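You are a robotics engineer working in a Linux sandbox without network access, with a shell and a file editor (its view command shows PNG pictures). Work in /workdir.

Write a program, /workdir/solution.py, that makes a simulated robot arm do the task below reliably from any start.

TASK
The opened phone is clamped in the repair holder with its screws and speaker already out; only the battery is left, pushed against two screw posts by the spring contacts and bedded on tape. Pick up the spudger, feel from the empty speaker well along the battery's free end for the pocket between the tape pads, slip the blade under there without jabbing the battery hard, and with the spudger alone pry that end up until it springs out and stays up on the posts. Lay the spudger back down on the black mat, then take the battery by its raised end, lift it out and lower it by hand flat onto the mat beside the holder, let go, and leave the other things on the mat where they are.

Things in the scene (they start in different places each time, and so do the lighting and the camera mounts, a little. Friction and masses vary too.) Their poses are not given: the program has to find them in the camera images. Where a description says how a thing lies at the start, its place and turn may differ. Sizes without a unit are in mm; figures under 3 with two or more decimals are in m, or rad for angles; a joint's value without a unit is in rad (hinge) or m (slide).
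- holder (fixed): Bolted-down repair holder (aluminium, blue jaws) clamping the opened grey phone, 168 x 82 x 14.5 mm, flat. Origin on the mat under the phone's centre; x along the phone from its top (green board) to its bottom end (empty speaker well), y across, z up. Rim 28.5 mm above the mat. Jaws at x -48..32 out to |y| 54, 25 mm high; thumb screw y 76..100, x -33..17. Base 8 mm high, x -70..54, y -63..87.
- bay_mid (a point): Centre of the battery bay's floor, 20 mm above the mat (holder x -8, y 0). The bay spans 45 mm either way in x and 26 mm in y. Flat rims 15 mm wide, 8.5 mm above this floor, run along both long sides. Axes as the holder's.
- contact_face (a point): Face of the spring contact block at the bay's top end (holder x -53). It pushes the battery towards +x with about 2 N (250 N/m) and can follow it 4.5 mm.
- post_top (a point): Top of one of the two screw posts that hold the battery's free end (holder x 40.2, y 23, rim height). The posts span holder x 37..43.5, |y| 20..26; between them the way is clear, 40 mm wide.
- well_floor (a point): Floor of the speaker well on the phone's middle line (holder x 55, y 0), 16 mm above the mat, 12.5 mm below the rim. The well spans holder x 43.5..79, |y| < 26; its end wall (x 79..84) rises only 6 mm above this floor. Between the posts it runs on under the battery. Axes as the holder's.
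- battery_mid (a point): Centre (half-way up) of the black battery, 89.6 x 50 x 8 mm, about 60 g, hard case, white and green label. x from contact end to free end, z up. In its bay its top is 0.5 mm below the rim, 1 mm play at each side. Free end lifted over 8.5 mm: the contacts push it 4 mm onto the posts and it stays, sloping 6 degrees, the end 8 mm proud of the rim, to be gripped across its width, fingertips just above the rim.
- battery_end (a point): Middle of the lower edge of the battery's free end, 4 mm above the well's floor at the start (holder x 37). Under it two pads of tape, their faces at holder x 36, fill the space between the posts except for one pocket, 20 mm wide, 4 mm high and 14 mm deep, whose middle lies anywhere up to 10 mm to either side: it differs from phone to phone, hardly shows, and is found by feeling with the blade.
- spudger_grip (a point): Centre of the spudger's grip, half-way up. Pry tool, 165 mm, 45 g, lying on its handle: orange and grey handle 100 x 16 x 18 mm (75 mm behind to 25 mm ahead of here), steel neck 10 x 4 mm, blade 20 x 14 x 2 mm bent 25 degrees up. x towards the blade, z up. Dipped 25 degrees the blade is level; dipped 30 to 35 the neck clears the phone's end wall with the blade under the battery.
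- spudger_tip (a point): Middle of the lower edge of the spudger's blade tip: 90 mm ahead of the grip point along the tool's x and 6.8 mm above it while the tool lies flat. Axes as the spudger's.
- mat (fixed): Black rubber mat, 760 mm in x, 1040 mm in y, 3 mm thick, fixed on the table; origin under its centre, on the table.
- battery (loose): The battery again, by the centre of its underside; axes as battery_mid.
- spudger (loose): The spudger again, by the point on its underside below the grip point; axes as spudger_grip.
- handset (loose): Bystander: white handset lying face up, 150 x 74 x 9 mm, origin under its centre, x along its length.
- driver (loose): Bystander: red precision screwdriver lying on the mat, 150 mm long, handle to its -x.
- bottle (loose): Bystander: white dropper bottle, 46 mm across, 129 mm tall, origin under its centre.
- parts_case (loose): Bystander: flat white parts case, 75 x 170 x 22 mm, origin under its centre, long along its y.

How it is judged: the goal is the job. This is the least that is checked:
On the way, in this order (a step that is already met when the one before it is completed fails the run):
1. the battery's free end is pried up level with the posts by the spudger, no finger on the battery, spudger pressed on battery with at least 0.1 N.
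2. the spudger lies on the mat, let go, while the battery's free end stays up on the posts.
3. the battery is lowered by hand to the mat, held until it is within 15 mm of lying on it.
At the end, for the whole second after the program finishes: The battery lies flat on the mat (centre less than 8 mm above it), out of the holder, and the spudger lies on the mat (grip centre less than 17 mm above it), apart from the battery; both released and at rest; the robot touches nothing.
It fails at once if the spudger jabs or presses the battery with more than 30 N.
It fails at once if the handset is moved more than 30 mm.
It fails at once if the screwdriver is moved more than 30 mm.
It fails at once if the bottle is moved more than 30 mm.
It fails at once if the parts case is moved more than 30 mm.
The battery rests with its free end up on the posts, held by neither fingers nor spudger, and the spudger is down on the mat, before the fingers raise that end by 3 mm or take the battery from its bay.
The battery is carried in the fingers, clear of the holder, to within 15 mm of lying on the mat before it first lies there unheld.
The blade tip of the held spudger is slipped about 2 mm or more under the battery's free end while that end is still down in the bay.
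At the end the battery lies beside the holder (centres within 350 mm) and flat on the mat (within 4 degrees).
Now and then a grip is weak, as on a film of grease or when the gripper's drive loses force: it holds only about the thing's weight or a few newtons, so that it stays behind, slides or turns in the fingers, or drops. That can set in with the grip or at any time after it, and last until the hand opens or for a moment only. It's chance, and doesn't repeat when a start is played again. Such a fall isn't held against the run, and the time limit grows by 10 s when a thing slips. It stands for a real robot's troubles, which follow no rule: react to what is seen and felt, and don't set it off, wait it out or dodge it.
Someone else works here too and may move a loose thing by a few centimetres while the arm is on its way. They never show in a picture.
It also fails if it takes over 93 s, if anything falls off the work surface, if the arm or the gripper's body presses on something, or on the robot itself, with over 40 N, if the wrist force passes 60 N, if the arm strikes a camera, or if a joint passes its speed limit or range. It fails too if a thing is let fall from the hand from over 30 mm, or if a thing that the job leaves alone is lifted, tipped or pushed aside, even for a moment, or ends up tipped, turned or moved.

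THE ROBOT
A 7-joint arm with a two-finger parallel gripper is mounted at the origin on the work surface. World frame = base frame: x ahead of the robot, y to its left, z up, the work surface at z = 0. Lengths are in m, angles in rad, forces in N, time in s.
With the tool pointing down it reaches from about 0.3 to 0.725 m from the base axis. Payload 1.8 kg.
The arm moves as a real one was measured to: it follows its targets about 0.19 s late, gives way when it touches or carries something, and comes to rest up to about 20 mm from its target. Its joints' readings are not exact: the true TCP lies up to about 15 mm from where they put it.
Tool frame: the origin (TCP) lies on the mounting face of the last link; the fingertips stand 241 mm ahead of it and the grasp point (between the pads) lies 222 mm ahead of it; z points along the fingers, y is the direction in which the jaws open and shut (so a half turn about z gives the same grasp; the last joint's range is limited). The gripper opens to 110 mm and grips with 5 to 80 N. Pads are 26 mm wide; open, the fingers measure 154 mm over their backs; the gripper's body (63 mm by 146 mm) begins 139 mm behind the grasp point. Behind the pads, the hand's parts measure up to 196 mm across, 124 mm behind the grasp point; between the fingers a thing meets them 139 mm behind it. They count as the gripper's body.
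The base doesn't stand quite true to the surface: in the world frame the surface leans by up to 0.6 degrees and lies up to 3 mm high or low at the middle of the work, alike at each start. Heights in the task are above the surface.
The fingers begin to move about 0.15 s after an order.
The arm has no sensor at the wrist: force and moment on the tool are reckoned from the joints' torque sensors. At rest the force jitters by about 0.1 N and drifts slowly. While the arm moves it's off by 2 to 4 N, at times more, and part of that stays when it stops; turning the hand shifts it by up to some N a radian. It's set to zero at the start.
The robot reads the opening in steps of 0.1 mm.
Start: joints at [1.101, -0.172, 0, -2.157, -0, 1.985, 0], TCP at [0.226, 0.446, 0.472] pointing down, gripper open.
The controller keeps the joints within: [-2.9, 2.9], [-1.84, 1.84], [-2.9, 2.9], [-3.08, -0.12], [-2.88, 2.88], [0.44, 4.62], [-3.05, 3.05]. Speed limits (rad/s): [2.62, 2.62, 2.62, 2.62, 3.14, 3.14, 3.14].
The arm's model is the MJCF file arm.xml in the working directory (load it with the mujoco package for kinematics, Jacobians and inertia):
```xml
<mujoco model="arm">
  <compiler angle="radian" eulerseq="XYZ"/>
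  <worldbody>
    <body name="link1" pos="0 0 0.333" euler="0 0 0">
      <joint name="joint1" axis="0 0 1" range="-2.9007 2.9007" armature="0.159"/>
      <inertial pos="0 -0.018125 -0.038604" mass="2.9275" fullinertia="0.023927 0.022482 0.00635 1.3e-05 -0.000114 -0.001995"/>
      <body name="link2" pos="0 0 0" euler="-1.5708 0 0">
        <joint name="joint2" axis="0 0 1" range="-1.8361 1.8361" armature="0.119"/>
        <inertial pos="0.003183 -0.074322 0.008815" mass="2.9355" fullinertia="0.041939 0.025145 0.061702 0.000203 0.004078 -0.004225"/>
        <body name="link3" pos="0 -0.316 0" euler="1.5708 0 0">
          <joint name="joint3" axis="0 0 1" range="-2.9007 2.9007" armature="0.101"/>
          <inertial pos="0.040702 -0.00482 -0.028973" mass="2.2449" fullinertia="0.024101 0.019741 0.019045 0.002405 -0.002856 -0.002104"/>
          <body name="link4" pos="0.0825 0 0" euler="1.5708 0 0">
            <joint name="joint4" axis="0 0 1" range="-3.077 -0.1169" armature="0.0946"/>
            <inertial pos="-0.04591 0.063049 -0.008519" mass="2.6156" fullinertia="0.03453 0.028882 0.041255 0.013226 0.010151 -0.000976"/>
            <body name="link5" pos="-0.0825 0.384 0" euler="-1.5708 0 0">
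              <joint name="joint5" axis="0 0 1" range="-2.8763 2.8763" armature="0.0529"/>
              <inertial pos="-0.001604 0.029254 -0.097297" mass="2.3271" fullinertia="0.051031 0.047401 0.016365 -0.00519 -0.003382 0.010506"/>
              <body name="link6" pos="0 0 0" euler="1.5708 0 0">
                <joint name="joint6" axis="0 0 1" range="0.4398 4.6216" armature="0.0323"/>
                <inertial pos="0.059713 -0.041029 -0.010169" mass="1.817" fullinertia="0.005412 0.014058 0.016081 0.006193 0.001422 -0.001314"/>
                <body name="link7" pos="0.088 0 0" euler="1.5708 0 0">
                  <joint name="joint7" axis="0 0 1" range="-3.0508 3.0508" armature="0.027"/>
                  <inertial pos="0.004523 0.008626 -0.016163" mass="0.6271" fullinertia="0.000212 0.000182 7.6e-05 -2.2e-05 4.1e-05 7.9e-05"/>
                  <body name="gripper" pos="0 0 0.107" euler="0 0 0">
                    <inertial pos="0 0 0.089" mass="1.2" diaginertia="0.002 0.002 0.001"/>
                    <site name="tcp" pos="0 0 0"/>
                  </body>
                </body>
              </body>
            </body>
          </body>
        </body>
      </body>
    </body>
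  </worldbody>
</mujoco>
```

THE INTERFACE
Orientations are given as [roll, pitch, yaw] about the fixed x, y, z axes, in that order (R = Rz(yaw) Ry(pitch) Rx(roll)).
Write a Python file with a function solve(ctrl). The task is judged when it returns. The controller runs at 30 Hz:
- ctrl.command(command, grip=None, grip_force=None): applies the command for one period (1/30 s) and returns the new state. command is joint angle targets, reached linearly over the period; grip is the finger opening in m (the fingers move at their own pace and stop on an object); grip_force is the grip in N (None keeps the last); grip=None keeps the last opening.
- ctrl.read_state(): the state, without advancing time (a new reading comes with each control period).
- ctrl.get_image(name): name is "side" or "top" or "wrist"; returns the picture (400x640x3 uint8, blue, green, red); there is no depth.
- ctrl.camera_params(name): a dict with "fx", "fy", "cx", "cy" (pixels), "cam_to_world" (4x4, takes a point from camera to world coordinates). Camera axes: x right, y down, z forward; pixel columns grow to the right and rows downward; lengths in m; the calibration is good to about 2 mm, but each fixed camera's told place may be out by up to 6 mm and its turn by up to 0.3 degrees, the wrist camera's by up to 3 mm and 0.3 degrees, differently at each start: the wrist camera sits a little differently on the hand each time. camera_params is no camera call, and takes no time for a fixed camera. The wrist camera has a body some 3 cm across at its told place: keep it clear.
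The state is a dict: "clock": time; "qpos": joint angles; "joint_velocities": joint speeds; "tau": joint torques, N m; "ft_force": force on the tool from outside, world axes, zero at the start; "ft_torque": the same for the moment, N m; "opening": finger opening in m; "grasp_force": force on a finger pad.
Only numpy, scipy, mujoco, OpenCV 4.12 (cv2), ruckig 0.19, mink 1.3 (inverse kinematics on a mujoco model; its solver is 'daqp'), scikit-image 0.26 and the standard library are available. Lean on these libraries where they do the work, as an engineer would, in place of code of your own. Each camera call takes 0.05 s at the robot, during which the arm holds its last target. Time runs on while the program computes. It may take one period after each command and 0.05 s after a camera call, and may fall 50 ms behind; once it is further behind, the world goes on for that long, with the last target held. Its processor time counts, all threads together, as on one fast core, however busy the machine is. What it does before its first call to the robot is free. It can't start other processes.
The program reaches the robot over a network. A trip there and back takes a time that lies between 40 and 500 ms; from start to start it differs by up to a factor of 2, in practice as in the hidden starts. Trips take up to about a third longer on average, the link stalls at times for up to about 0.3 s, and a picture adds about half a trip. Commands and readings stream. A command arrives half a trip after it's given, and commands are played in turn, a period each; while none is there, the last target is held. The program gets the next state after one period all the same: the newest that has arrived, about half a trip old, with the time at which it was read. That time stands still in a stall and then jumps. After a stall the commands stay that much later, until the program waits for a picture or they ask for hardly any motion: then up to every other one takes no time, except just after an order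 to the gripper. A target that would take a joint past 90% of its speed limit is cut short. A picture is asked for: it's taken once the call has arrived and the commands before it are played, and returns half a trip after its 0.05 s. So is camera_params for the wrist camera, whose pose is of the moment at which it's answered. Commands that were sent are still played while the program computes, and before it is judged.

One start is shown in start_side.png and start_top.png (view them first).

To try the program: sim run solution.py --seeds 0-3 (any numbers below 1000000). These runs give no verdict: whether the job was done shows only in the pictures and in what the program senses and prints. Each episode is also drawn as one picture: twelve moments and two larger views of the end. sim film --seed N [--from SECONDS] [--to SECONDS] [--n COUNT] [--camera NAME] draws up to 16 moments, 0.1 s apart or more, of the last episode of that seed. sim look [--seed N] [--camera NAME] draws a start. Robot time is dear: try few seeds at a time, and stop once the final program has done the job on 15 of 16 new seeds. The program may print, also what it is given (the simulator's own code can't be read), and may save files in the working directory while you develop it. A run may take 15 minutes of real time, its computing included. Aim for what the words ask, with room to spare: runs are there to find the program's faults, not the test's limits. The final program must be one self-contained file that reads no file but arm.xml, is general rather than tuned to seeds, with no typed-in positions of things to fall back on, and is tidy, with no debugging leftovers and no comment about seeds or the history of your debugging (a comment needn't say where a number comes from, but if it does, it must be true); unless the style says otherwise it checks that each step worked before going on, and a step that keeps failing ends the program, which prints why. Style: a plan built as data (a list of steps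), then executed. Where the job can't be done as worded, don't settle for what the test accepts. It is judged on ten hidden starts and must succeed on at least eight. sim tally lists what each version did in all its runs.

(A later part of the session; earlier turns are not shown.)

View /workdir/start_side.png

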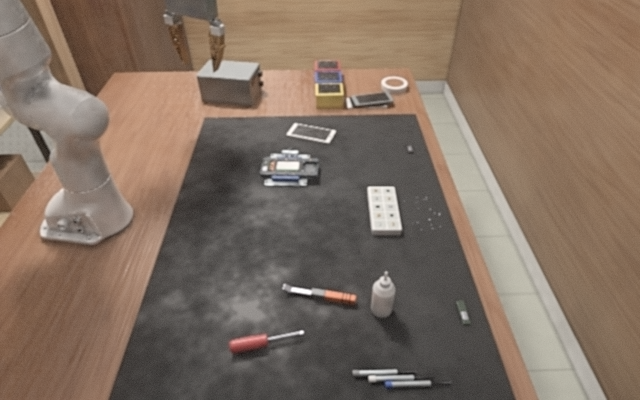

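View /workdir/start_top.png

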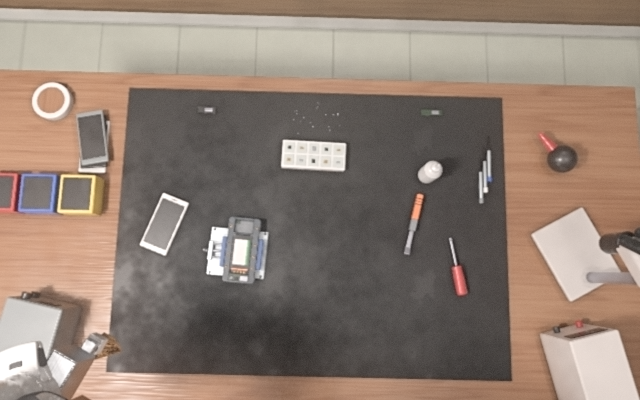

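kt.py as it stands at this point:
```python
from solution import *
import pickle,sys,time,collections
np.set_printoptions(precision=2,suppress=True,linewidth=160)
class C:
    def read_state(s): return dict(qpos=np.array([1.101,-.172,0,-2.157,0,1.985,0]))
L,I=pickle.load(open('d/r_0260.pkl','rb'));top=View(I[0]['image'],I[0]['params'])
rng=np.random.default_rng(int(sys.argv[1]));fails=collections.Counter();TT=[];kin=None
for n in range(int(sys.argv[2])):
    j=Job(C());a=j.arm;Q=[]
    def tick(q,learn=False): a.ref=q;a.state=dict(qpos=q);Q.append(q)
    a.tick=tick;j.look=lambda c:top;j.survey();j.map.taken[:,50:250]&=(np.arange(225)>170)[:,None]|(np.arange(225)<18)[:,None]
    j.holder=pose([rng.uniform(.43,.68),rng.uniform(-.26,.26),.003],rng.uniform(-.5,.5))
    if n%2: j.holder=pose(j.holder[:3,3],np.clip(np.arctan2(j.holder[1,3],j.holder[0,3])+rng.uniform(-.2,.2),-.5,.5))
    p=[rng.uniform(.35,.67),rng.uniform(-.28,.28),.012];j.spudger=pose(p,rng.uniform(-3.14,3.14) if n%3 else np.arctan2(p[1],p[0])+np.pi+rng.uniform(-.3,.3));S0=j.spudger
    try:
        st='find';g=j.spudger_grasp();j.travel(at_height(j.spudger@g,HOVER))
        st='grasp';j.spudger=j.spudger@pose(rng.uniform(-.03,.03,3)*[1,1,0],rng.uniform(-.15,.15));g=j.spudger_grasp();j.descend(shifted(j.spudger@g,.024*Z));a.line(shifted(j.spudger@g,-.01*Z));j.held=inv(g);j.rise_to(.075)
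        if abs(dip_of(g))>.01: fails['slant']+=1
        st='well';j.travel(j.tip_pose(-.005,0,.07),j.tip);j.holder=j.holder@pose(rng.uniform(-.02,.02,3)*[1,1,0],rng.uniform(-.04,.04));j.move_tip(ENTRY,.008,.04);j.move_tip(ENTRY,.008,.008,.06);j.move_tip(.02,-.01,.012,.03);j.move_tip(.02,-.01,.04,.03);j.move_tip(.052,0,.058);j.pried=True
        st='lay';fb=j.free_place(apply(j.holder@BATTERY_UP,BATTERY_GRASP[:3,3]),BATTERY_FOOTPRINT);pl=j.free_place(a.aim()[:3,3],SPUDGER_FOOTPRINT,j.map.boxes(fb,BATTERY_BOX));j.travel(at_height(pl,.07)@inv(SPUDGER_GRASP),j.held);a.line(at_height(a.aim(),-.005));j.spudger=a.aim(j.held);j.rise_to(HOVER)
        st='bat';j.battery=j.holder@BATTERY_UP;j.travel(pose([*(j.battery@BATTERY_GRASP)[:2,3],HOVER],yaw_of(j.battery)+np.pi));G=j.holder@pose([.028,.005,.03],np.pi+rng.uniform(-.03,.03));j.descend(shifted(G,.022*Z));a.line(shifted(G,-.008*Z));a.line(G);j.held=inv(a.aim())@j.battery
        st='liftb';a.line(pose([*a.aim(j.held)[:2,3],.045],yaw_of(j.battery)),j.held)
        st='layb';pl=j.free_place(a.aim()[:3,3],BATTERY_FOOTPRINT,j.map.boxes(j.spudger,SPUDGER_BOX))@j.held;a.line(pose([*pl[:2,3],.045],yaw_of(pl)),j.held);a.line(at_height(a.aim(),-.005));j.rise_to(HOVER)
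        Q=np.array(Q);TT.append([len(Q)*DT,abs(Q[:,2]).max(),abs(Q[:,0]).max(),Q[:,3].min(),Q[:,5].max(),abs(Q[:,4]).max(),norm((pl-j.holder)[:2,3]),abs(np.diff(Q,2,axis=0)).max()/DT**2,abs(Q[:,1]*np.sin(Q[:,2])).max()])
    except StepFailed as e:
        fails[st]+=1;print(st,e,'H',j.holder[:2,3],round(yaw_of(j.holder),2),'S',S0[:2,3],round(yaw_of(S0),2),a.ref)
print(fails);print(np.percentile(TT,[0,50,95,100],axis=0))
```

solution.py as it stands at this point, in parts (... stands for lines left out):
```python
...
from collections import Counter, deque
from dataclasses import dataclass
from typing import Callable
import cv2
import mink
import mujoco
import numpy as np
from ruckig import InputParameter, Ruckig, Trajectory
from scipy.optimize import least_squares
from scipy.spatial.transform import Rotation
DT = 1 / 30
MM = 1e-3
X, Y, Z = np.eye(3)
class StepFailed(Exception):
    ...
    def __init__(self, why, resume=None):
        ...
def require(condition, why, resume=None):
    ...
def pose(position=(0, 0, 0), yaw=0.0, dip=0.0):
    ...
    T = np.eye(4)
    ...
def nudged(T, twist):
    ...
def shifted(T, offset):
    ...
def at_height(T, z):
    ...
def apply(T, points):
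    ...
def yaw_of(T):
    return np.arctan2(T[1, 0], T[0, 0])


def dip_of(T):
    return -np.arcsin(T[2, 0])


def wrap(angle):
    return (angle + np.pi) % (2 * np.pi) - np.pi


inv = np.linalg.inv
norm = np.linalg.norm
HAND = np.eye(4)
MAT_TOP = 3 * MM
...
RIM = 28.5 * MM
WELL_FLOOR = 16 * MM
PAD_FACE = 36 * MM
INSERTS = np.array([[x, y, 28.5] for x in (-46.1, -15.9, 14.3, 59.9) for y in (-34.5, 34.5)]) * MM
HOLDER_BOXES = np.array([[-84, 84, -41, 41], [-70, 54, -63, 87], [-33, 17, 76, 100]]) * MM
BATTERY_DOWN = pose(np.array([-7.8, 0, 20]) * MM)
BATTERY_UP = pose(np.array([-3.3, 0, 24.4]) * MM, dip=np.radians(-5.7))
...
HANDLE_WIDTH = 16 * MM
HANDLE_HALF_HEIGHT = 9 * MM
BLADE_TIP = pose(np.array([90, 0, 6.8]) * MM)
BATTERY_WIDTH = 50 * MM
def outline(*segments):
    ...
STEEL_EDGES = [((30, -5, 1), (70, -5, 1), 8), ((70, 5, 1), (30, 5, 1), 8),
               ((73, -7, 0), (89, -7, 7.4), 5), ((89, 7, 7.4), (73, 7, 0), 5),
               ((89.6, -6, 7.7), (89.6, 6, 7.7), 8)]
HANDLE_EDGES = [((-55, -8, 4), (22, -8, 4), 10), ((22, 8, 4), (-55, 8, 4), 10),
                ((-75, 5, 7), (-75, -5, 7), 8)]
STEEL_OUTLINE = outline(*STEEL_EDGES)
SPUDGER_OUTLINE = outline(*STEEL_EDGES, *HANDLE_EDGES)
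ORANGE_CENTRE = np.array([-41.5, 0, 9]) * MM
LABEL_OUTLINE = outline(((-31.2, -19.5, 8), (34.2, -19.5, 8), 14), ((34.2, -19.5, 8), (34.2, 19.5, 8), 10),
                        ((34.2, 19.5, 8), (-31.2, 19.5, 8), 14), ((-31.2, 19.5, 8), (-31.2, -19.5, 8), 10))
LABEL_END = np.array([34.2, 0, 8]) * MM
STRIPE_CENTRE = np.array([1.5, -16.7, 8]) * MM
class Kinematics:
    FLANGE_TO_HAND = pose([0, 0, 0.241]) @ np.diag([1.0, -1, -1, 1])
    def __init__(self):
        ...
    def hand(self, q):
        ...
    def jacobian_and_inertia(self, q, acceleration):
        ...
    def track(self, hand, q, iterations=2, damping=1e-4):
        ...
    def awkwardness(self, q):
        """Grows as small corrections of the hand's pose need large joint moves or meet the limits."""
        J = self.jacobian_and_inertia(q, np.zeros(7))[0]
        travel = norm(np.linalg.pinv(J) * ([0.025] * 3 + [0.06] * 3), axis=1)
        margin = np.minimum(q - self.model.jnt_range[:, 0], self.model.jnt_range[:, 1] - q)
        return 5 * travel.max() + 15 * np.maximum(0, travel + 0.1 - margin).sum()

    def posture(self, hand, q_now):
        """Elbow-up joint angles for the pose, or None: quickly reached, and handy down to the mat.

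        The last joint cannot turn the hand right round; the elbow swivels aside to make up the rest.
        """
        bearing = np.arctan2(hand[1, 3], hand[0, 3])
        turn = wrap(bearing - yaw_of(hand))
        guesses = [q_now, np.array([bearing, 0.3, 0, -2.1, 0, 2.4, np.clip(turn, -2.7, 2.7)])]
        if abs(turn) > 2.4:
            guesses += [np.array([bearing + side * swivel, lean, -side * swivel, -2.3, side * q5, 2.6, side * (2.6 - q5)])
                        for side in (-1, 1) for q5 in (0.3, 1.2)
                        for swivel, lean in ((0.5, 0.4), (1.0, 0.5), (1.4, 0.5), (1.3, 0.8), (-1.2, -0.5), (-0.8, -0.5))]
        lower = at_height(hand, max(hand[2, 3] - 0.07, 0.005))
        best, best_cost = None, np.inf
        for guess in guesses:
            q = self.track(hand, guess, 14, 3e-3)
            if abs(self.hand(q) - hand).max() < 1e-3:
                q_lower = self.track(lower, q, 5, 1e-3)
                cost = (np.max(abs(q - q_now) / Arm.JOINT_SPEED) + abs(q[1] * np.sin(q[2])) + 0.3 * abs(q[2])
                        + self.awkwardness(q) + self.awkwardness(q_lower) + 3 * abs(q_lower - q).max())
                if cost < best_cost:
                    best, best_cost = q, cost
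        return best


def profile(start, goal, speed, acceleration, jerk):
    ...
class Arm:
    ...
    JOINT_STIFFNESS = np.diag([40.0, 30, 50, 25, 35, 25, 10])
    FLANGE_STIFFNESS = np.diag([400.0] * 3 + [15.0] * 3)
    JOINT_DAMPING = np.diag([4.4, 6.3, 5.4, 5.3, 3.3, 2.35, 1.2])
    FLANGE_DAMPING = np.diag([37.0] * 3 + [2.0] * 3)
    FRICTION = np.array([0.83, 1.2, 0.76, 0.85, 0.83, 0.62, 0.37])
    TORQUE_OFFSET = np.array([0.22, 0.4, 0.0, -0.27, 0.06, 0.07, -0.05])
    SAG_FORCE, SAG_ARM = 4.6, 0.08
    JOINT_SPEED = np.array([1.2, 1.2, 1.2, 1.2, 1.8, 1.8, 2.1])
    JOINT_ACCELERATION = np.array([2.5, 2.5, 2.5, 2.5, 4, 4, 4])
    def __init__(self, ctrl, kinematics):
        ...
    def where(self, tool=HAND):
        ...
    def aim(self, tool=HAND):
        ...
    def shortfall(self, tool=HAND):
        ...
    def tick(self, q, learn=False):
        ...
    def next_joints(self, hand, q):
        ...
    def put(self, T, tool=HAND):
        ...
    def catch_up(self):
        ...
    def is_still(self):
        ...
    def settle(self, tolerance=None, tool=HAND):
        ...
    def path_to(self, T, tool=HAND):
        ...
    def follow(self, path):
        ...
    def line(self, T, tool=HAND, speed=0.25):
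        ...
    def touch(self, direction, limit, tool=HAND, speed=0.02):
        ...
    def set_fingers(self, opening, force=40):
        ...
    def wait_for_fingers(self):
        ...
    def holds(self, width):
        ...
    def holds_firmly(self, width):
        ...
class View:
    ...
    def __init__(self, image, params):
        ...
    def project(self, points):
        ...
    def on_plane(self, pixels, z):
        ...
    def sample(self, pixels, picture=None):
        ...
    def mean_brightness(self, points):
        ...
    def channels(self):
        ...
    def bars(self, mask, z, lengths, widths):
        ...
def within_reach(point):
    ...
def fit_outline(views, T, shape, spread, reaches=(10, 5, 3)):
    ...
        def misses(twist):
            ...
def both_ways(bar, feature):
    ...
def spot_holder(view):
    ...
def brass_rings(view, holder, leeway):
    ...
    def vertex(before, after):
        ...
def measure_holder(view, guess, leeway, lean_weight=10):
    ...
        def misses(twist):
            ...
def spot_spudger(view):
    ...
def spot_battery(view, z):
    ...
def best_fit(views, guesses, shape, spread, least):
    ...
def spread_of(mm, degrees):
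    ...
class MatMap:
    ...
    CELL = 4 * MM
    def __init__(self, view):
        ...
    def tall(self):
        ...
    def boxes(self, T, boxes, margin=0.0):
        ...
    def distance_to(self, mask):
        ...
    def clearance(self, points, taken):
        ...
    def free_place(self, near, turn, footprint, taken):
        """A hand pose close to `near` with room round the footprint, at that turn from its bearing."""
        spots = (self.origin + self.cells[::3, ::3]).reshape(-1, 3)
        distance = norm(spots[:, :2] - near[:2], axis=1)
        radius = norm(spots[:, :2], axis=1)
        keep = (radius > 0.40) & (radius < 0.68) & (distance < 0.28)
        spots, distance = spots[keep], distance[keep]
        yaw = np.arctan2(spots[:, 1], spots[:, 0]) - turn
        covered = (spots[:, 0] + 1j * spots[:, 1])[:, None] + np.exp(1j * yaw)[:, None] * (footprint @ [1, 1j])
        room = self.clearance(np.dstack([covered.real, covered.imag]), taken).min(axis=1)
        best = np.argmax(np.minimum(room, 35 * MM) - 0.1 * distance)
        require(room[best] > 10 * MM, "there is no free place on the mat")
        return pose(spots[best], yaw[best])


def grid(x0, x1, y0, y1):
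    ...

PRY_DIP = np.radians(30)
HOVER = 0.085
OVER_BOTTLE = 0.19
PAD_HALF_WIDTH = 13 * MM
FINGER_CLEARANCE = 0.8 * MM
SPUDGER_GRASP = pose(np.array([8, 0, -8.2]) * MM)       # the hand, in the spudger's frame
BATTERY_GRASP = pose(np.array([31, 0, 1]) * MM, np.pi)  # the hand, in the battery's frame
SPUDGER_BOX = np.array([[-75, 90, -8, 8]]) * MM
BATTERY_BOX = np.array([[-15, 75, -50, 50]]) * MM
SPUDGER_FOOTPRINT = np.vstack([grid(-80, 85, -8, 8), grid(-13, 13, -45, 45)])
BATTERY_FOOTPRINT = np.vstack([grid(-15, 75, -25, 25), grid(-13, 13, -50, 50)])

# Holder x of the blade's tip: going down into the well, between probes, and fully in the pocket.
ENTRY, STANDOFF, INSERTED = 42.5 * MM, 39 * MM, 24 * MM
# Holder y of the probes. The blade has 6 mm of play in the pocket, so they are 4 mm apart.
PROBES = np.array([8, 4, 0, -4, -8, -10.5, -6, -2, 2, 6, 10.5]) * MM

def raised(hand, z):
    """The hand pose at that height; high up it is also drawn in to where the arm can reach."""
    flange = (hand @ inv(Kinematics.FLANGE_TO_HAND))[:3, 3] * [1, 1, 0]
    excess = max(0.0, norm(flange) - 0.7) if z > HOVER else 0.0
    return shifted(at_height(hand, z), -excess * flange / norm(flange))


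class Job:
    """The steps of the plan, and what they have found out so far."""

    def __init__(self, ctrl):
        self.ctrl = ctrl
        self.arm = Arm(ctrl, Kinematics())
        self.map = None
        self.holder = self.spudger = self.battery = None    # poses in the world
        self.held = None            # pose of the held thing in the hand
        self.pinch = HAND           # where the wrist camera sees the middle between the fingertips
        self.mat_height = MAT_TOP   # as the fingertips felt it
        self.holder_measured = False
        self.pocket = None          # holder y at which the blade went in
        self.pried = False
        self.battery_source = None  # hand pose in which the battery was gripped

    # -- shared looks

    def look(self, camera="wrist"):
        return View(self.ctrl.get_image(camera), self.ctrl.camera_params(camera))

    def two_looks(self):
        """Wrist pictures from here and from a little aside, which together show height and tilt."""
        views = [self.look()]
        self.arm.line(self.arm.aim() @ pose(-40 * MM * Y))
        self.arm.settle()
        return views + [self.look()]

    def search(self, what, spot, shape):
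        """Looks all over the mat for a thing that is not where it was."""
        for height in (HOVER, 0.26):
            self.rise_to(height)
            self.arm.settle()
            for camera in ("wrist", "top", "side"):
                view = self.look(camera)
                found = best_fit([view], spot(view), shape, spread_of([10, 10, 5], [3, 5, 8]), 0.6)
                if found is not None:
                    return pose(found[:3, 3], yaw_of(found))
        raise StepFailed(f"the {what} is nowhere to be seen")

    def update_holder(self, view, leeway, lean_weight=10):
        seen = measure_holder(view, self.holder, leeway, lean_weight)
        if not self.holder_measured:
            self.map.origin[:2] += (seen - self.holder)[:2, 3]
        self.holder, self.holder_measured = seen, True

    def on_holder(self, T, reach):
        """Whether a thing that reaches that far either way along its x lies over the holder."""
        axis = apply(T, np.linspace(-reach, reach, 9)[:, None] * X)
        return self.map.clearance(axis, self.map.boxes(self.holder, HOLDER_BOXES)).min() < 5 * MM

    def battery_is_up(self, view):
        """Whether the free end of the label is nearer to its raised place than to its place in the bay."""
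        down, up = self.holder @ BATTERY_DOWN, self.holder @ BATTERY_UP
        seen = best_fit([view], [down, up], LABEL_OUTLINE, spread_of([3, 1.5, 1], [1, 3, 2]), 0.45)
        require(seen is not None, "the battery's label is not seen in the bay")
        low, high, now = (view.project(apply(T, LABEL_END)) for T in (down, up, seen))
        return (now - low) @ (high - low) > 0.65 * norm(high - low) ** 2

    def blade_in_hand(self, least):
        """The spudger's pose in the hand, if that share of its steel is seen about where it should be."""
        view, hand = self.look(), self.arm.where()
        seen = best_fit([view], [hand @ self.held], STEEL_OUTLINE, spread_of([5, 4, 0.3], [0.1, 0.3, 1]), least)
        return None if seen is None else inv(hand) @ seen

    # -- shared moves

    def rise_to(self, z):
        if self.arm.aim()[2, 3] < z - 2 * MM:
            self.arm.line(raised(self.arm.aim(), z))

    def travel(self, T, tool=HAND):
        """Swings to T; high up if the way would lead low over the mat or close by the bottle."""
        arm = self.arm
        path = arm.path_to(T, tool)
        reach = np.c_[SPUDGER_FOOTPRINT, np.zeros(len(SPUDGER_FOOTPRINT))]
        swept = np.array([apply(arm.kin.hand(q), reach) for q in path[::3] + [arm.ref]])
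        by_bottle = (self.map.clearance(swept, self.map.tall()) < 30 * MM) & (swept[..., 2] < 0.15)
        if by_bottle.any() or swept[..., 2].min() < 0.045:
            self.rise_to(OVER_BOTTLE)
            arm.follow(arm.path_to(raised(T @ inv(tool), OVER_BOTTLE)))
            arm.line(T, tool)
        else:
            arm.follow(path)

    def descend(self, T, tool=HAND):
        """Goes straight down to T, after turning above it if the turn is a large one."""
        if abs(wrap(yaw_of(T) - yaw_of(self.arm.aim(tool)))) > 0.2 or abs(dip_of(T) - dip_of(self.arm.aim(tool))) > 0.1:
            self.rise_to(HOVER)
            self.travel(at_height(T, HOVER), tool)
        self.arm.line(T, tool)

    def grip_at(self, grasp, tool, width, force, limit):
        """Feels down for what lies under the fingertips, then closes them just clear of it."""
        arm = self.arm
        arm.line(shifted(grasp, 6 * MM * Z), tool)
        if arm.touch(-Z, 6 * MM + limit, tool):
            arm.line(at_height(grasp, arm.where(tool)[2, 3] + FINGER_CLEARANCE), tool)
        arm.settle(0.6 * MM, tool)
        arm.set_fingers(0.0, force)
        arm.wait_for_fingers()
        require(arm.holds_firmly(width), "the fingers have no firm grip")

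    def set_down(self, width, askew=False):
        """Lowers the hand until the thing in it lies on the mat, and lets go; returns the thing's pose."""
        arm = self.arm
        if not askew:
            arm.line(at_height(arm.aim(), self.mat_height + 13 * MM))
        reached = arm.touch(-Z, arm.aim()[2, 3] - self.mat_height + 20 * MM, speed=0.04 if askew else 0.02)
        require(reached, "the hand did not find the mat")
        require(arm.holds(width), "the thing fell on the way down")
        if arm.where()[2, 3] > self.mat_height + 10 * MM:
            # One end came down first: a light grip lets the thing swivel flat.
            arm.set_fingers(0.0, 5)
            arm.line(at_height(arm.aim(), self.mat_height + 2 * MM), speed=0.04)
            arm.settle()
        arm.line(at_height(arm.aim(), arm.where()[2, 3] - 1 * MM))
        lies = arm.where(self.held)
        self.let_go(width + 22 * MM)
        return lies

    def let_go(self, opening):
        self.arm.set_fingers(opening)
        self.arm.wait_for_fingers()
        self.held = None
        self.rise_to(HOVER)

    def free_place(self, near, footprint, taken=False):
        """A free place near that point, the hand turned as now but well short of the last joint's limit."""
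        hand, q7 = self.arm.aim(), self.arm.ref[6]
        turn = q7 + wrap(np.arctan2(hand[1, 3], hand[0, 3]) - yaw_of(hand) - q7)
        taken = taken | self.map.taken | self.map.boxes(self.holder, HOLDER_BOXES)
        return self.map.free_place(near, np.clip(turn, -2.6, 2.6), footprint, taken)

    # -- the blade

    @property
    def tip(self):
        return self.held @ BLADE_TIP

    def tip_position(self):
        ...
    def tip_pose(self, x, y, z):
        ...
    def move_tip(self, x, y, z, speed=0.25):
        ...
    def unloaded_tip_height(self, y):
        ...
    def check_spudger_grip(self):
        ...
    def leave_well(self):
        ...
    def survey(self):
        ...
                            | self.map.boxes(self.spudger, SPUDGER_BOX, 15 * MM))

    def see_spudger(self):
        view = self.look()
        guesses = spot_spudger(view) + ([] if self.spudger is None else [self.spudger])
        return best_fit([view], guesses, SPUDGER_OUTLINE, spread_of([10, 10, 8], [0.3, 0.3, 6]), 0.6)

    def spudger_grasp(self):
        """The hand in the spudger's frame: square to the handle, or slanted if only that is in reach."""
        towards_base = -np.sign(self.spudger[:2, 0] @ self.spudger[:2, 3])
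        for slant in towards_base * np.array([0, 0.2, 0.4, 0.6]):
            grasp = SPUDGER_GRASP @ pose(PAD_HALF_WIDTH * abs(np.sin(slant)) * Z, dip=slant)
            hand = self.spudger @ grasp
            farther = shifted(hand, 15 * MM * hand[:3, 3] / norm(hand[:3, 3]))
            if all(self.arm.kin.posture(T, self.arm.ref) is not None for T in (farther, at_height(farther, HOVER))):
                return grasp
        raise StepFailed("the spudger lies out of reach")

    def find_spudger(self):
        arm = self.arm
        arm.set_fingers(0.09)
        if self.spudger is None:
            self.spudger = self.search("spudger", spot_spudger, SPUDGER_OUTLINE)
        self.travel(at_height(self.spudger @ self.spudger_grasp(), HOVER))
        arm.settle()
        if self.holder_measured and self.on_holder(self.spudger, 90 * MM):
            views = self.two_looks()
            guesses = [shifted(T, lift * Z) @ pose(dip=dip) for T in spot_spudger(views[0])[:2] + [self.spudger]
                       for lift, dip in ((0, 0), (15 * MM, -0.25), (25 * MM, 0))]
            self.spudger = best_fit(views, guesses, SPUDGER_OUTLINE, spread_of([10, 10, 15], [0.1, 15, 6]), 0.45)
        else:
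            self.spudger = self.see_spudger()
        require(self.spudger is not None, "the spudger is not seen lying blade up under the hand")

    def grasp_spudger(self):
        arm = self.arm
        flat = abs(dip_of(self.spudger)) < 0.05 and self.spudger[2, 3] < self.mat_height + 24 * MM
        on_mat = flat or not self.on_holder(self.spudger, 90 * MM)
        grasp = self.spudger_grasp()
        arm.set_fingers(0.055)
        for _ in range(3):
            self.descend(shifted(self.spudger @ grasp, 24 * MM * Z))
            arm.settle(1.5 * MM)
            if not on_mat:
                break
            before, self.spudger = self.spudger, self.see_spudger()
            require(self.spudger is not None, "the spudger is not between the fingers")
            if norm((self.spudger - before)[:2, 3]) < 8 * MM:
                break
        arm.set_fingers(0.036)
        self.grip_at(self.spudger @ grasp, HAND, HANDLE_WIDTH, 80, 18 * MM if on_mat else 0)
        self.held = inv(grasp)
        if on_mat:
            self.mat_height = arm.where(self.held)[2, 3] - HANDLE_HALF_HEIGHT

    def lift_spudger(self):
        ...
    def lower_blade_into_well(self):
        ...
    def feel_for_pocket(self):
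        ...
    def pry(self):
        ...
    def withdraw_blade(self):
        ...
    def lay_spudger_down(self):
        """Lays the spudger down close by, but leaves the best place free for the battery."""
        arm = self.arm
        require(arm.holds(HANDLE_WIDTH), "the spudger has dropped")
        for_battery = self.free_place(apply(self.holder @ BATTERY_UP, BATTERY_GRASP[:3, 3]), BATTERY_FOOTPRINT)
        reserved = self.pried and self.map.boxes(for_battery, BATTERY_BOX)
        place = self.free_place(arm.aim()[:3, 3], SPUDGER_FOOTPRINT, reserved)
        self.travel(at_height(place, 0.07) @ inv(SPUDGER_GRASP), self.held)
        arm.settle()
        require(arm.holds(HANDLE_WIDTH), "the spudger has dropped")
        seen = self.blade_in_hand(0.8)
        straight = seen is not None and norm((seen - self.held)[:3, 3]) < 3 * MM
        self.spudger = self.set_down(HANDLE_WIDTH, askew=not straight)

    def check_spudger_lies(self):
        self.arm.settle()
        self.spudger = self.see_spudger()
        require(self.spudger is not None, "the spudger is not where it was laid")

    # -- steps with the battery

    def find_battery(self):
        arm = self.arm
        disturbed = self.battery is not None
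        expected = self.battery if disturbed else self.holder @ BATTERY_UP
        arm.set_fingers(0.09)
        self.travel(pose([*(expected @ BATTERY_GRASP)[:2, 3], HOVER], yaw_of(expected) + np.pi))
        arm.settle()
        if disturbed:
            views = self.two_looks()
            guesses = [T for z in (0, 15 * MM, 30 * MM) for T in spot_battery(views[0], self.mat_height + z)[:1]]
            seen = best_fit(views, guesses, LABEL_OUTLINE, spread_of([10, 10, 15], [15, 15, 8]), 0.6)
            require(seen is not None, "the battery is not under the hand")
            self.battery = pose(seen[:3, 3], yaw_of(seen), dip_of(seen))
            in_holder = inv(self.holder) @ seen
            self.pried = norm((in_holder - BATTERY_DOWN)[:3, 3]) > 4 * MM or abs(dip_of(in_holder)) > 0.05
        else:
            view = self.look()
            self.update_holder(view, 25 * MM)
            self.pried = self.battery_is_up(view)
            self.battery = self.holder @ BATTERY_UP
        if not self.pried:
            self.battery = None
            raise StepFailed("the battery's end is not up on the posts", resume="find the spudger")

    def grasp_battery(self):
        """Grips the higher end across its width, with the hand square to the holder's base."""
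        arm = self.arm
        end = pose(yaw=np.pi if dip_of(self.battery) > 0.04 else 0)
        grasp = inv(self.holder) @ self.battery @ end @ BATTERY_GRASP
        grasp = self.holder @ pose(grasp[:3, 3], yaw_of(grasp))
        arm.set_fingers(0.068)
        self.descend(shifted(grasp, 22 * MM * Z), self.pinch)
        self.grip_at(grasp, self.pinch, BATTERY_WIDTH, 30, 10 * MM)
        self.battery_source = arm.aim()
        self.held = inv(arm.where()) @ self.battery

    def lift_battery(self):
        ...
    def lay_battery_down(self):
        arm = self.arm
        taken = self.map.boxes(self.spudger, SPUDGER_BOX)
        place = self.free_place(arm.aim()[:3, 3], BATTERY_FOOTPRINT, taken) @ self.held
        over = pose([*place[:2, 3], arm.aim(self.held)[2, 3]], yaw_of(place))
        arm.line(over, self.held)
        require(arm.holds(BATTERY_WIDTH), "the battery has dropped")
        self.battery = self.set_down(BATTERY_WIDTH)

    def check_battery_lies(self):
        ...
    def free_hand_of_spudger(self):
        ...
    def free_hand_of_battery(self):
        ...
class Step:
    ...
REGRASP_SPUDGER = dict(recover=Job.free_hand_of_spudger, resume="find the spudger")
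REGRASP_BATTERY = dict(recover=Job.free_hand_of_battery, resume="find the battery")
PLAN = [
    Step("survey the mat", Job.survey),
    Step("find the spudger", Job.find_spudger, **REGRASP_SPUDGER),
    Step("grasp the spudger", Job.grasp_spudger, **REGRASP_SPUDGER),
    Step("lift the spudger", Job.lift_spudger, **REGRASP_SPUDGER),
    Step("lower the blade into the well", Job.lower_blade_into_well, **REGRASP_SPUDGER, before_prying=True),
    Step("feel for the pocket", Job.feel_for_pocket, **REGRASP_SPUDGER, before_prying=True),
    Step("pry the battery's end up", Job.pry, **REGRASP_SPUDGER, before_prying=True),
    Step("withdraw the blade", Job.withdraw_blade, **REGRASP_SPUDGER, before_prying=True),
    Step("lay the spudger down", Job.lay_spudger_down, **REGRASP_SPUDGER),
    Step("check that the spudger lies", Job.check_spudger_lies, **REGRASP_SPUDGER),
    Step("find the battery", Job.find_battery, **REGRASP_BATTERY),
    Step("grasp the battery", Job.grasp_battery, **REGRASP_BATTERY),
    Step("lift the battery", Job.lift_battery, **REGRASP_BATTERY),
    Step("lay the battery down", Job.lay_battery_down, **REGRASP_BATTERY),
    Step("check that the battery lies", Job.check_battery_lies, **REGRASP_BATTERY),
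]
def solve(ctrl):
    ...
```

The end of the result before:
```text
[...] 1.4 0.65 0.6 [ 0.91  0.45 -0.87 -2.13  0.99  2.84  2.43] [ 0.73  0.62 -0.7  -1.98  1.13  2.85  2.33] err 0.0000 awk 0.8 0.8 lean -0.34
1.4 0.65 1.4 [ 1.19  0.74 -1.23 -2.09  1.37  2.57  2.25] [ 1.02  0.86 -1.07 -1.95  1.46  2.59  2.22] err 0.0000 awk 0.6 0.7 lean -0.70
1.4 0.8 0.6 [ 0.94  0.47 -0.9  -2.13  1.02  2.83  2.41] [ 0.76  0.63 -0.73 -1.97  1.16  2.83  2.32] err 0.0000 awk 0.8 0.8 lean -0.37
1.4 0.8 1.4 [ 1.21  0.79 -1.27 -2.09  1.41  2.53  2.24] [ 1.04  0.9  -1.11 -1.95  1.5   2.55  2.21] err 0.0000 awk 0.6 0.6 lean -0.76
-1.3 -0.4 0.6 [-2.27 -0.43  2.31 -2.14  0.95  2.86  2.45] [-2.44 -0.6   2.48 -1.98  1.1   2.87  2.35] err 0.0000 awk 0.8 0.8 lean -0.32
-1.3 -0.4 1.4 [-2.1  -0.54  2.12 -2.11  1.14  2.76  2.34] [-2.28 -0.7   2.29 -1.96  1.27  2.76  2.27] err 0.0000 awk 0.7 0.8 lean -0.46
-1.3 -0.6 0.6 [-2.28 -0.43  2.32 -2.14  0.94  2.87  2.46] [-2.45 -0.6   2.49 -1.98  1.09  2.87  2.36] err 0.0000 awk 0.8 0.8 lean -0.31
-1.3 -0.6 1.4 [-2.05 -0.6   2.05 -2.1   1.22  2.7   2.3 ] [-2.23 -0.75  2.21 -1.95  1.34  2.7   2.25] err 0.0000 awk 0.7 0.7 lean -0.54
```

```bash
cd /workdir; python - <<'E'
exec(open('ed.py').read())
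between("        guesses = [q_now, np.array([bearing, 0.3","        lower = ",'''        guesses = [q_now, np.array([bearing, 0.3, 0, -2.1, 0, 2.4, np.clip(turn, -2.7, 2.7)])]
        if abs(turn) > 2.2:
            guesses += [np.array([bearing + side * swivel, lean, -side * swivel, -2.4, side * 1.4, 2.8, side * 1.7])
                        for side in (-1, 1) for swivel, lean in ((0.3, 0.3), (0.8, 0.3), (1.3, 0.5), (1.4, 0.7))]
''')
rep("        return 5 * travel.max() + 15 * np.maximum(0, travel + 0.1 - margin).sum()","        return 10 * max(0, travel.max() - 0.25) + 15 * np.maximum(0, travel - margin).sum()")
rep('''+ abs(q[1] * np.sin(q[2])) + 0.3 * abs(q[2])
                        + self.awkwardness(q) + self.awkwardness(q_lower) + 3 * abs(q_lower - q).max())''','''+ 2 * abs(q[1] * np.sin(q[2])) + abs(q[2])
                        + self.awkwardness(q) + self.awkwardness(q_lower))''')
rep("BATTERY_GRASP = pose(np.array([31, 0, 1]) * MM, np.pi)  # the hand, in the battery's frame","BATTERY_GRASP = np.array([31, 0, 1]) * MM               # the fingertips, in the battery's frame")
rep("BATTERY_BOX = np.array([[-15, 75, -50, 50]]) * MM","BATTERY_BOX = np.array([[-45, 45, -50, 50]]) * MM")
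rep("np.vstack([grid(-15, 75, -25, 25), grid(-13, 13, -50, 50)])","np.vstack([grid(-45, 45, -25, 25), grid(18, 44, -50, 50)])")
rep("A hand pose close to `near`","A flat pose close to `near`")
between("    def free_place(self, near, footprint","    # -- the blade",'''    def free_place(self, near, turn, footprint, taken=False):
        taken = taken | self.map.taken | self.map.boxes(self.holder, HOLDER_BOXES)
        return self.map.free_place(near[:3, 3], turn, footprint, taken)

''')
rep("def wrap(angle):",'''def turn_of(T, near=0.0):
    """The angle from T's x axis to its bearing from the base: what the last joint has to turn."""
    return near + wrap(np.arctan2(T[1, 3], T[0, 3]) - yaw_of(T) - near)


def wrap(angle):''')
rep('''        bearing = np.arctan2(hand[1, 3], hand[0, 3])
        turn = wrap(bearing - yaw_of(hand))
''','''        bearing, turn = np.arctan2(hand[1, 3], hand[0, 3]), turn_of(hand)
''')
between("        for_battery = self.free_place(","        self.travel(at_height(place, 0.07)",'''        battery = self.holder @ BATTERY_UP
        for_battery = self.free_place(battery, turn_of(battery), BATTERY_FOOTPRINT)
        reserved = self.pried and self.map.boxes(for_battery, BATTERY_BOX)
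        turn = np.clip(turn_of(arm.aim(), arm.ref[6]), -2.3, 2.3)
        place = self.free_place(arm.aim(), turn, SPUDGER_FOOTPRINT, reserved)
''')
rep('''        taken = self.map.boxes(self.spudger, SPUDGER_BOX)
        place = self.free_place(arm.aim()[:3, 3], BATTERY_FOOTPRINT, taken) @ self.held
        over = pose([*place[:2, 3], arm.aim(self.held)[2, 3]], yaw_of(place))
        arm.line(over, self.held)
''','''        battery = arm.aim(self.held)
        place = self.free_place(battery, turn_of(battery), BATTERY_FOOTPRINT, self.map.boxes(self.spudger, SPUDGER_BOX))
        arm.line(at_height(place, battery[2, 3]), self.held)
''')
rep("self.travel(pose([*(expected @ BATTERY_GRASP)[:2, 3], HOVER], yaw_of(expected) + np.pi))",
    "above = self.easy_way_round(pose([*expected[:2, 3], HOVER], yaw_of(expected)))\n        self.travel(above @ pose(-25 * MM * X))")
between("        end = pose(yaw=np.pi if dip_of","        arm.set_fingers(0.068)",'''        end = -1 if dip_of(self.battery) > 0.04 else 1
        spot = inv(self.holder) @ self.battery @ pose(BATTERY_GRASP * [end, 1, 1])
        grasp = self.easy_way_round(self.holder @ pose(spot[:3, 3], yaw_of(spot)))
''')
rep("    def find_battery(self):",'''    @staticmethod
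    def easy_way_round(hand):
        """The jaws grip alike after half a turn; of the two poses, the one the wrist turns less for."""
        return hand if abs(turn_of(hand)) < np.pi / 2 else hand @ pose(yaw=np.pi)

    def find_battery(self):''')
between("    def spudger_grasp(self):","    def find_spudger",'''    def spudger_grasp(self):
        """The hand in the spudger's frame: square to the handle, or slanted if only that is in reach."""
        towards_base = -np.sign(self.spudger[:2, 0] @ self.spudger[:2, 3])
        for slant in towards_base * np.array([0, 0.2, 0.4, 0.6]):
            grasp = SPUDGER_GRASP @ pose(PAD_HALF_WIDTH * abs(np.sin(slant)) * Z, dip=slant)
            hand = self.hand_for(grasp)
            farther = shifted(hand, 15 * MM * hand[:3, 3] / norm(hand[:3, 3]))
            if self.arm.kin.posture(at_height(farther, HOVER), self.arm.ref) is not None:
                return grasp
        raise StepFailed("the spudger lies out of reach")

    def hand_for(self, grasp):
        """Hand pose for that grasp. If the spudger points at the base, the last joint stops some
        degrees short of its limit, and the closing jaws turn the handle the rest of the way."""
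        hand = self.spudger @ grasp
        turn = turn_of(hand, 0.15 * np.sign(self.arm.ref[6]))
        return hand @ pose(yaw=turn - np.clip(turn, -2.88, 2.88)) if abs(dip_of(hand)) < 0.05 else hand

''')
rep("at_height(self.spudger @ self.spudger_grasp(), HOVER)","at_height(self.hand_for(self.spudger_grasp()), HOVER)")
rep("shifted(self.spudger @ grasp, 24","shifted(self.hand_for(grasp), 24")
rep("self.grip_at(self.spudger @ grasp,","self.grip_at(self.hand_for(grasp),")
rep("0.15 * np.sign(self.arm.ref[6])","0.1 * self.arm.ref[6] / np.pi")
rep("arm.set_fingers(0.036)","arm.set_fingers(0.04)")
save()
s=open('kt.py').read()
s=s.replace("j.spudger@g","j.hand_for(g)")
a=s.index("        st='lay';");b=s.index("        Q=np.array(Q)")
s=s[:a]+'''        st='lay';B=j.holder@BATTERY_UP;fb=j.free_place(B,turn_of(B),BATTERY_FOOTPRINT);pl=j.free_place(a.aim(),np.clip(turn_of(a.aim(),a.ref[6]),-2.3,2.3),SPUDGER_FOOTPRINT,j.map.boxes(fb,BATTERY_BOX));j.travel(at_height(pl,.07)@inv(SPUDGER_GRASP),j.held);a.line(at_height(a.aim(),-.005));j.spudger=a.aim(j.held);j.rise_to(HOVER)
        st='bat';j.battery=B;j.travel(pose([*B[:2,3],HOVER],yaw_of(B))@pose(-.025*X));G=j.holder@pose([.028,.005,.03],rng.uniform(-.03,.03));j.descend(shifted(G,.022*Z));a.line(shifted(G,-.008*Z));a.line(G);j.held=inv(a.aim())@j.battery
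        st='liftb';a.line(pose([*a.aim(j.held)[:2,3],.045],yaw_of(j.battery)),j.held)
        st='layb';B=a.aim(j.held);pl=j.free_place(B,turn_of(B),BATTERY_FOOTPRINT,j.map.boxes(j.spudger,SPUDGER_BOX));a.line(at_height(pl,.045),j.held);a.line(at_height(a.aim(),-.005));j.rise_to(HOVER)
'''+s[b:]
open('kt.py','w').write(s)
E
for s in 1 2 3 4; do OMP_NUM_THREADS=1 python kt.py $s 150 > k$s.txt & done; wait; cat k?.txt
```

```text
well the path leads out of reach H [ 0.44 -0.11] -0.08 S [0.38 0.07] -3.02 [ 0.5  -0.27 -0.97 -2.8  -0.7   3.12 -2.88]
well the path leads out of reach H [ 0.49 -0.17] -0.43 S [ 0.37 -0.24] 2.32 [-2.05  0.19  1.57 -2.54 -1.11  2.99 -2.17]
well the path leads out of reach H [ 0.44 -0.18] -0.31 S [0.41 0.18] 1.89 [ 0.44 -0.13 -0.95 -2.71 -0.48  3.14 -2.88]
well the path leads out of reach H [0.44 0.06] 0.01 S [0.65 0.07] -3.07 [-0.12 -0.2   0.17 -2.83 -0.39  3.16 -2.69]
well the path leads out of reach H [0.43 0.02] -0.14 S [ 0.61 -0.16] 2.87 [-0.27 -0.22  0.22 -2.84 -0.43  3.16 -2.63]
well the path leads out of reach H [ 0.47 -0.01] -0.21 S [ 0.63 -0.1 ] 3.13 [-0.68 -0.24  0.81 -2.81  0.68  3.14  2.81]
well the path leads out of reach H [0.64 0.2 ] -0.34 S [ 0.63 -0.18] 2.91 [ 0.19  0.86  0.55 -1.21  2.15  4.14  1.34]
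Counter({'well': 7})
[[18.93  0.03  1.1  -2.86  2.71  0.19  0.14  4.    0.02]
 [22.53  0.34  1.1  -2.48  3.    0.94  0.14  5.14  0.11]
 [26.03  1.87  1.96 -2.16  3.26  1.65  0.17  9.08  0.58]
 [27.93  2.17  2.38 -2.16  3.87  2.48  0.17 24.77  0.66]]
lay the path leads out of reach H [0.49 0.04] 0.12 S [0.65 0.2 ] -1.6 [-0.03  0.1   0.13 -2.52  0.13  3.15  2.99]
lay there is no free place on the mat H [0.56 0.26] 0.28 S [ 0.55 -0.11] 2.65 [ 0.34  0.4   0.05 -2.05 -0.4   2.95 -2.65]
well the path leads out of reach H [ 0.49 -0.04] -0.06 S [ 0.51 -0.26] -2.07 [-0.5  -0.1   0.52 -2.72  0.41  3.15  2.85]
well the path leads out of reach H [0.49 0.07] 0.23 S [0.51 0.18] 1.24 [ 2.    0.22 -1.72 -2.58  1.17  2.97  2.14]
well the path leads out of reach H [ 0.45 -0.08] -0.17 S [0.41 0.11] -2.01 [-0.32 -0.22  0.32 -2.85  0.55  3.16  2.75]
Counter({'well': 3, 'lay': 2})
[[19.1   0.06  1.1  -2.83  2.59  0.19  0.14  4.    0.01]
 [23.27  0.29  1.1  -2.48  3.04  1.04  0.14  5.08  0.09]
 [26.13  1.9   1.94 -2.16  3.62  2.21  0.17  8.5   0.57]
 [27.07  2.04  2.31 -2.16  3.96  2.72  0.18 11.2   0.63]]
well the path leads out of reach H [0.47 0.1 ] 0.16 S [ 0.36 -0.11] -1.57 [-0.42 -0.16  0.77 -2.75  0.59  3.14  2.77]
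well the path leads out of reach H [ 0.49 -0.19] -0.47 S [0.41 0.22] 0.72 [ 0.72 -0.41 -1.12 -2.47 -0.93  2.68 -2.38]
well the path leads out of reach H [ 0.49 -0.12] -0.22 S [ 0.36 -0.22] -1.56 [-0.76 -0.04  0.59 -2.65  0.41  3.14  2.77]
well the path leads out of reach H [0.43 0.13] 0.17 S [0.43 0.24] -0.13 [ 0.04 -0.19  0.2  -2.82 -0.39  3.16 -2.69]
well the path leads out of reach H [0.51 0.01] -0.01 S [0.43 0.21] 2.54 [ 0.34 -0.06 -0.37 -2.68 -0.34  3.15 -2.85]
Counter({'well': 5})
[[19.37  0.07  1.1  -2.9   2.69  0.18  0.14  4.    0.02]
 [23.37  0.32  1.1  -2.54  3.02  1.08  0.14  5.21  0.09]
 [25.96  1.86  2.   -2.16  3.29  1.82  0.17 10.06  0.57]
 [27.57  2.49  2.38 -2.16  3.94  2.6   0.17 14.48  0.65]]
lay there is no free place on the mat H [0.6  0.22] 0.07 S [0.44 0.24] -0.05 [ 0.42  0.43 -0.12 -1.98 -0.34  2.91 -2.57]
lay the path leads out of reach H [0.46 0.12] 0.18 S [0.62 0.21] 0.3 [-0.24  0.05  0.39 -2.57 -0.6   3.14 -2.58]
well the path leads out of reach H [0.44 0.15] 0.27 S [ 0.66 -0.15] -0.88 [-0.39 -0.16  0.88 -2.73  0.64  3.14  2.74]
lay there is no free place on the mat H [ 0.7  -0.24] -0.5 S [0.39 0.06] -0.3 [-0.33  0.71 -0.02 -1.52 -0.18  2.74 -2.84]
well the path leads out of reach H [0.49 0.04] 0.05 S [ 0.46 -0.09] 0.67 [-1.74  0.22  1.66 -2.57 -1.14  2.99 -2.19]
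well the path leads out of reach H [ 0.41 -0.01] -0.08 S [0.64 0.2 ] -3.12 [-0.22 -0.25  0.17 -2.88 -0.37  3.16 -2.71]
well the path leads out of reach H [0.43 0.13] 0.45 S [0.62 0.06] -2.76 [ 0.55 -0.18 -0.15 -2.81  0.39  3.16  2.71]
well the path leads out of reach H [0.46 0.19] 0.4 S [ 0.49 -0.12] -0.2 [-0.65 -0.1   1.2  -2.64  0.71  3.11  2.59]
well the path leads out of reach H [0.47 0.15] 0.4 S [0.55 0.27] -2.4 [ 2.19  0.23 -1.72 -2.59  1.18  2.98  2.16]
Counter({'well': 6, 'lay': 3})
[[18.9   0.07  1.1  -2.94  2.74  0.18  0.14  4.    0.02]
 [22.93  0.28  1.1  -2.48  3.01  1.01  0.14  5.15  0.08]
 [26.27  1.85  1.92 -2.16  3.28  1.7   0.17  9.99  0.55]
 [27.6   2.01  2.51 -2.16  3.94  2.46  0.17 28.23  0.63]]
```

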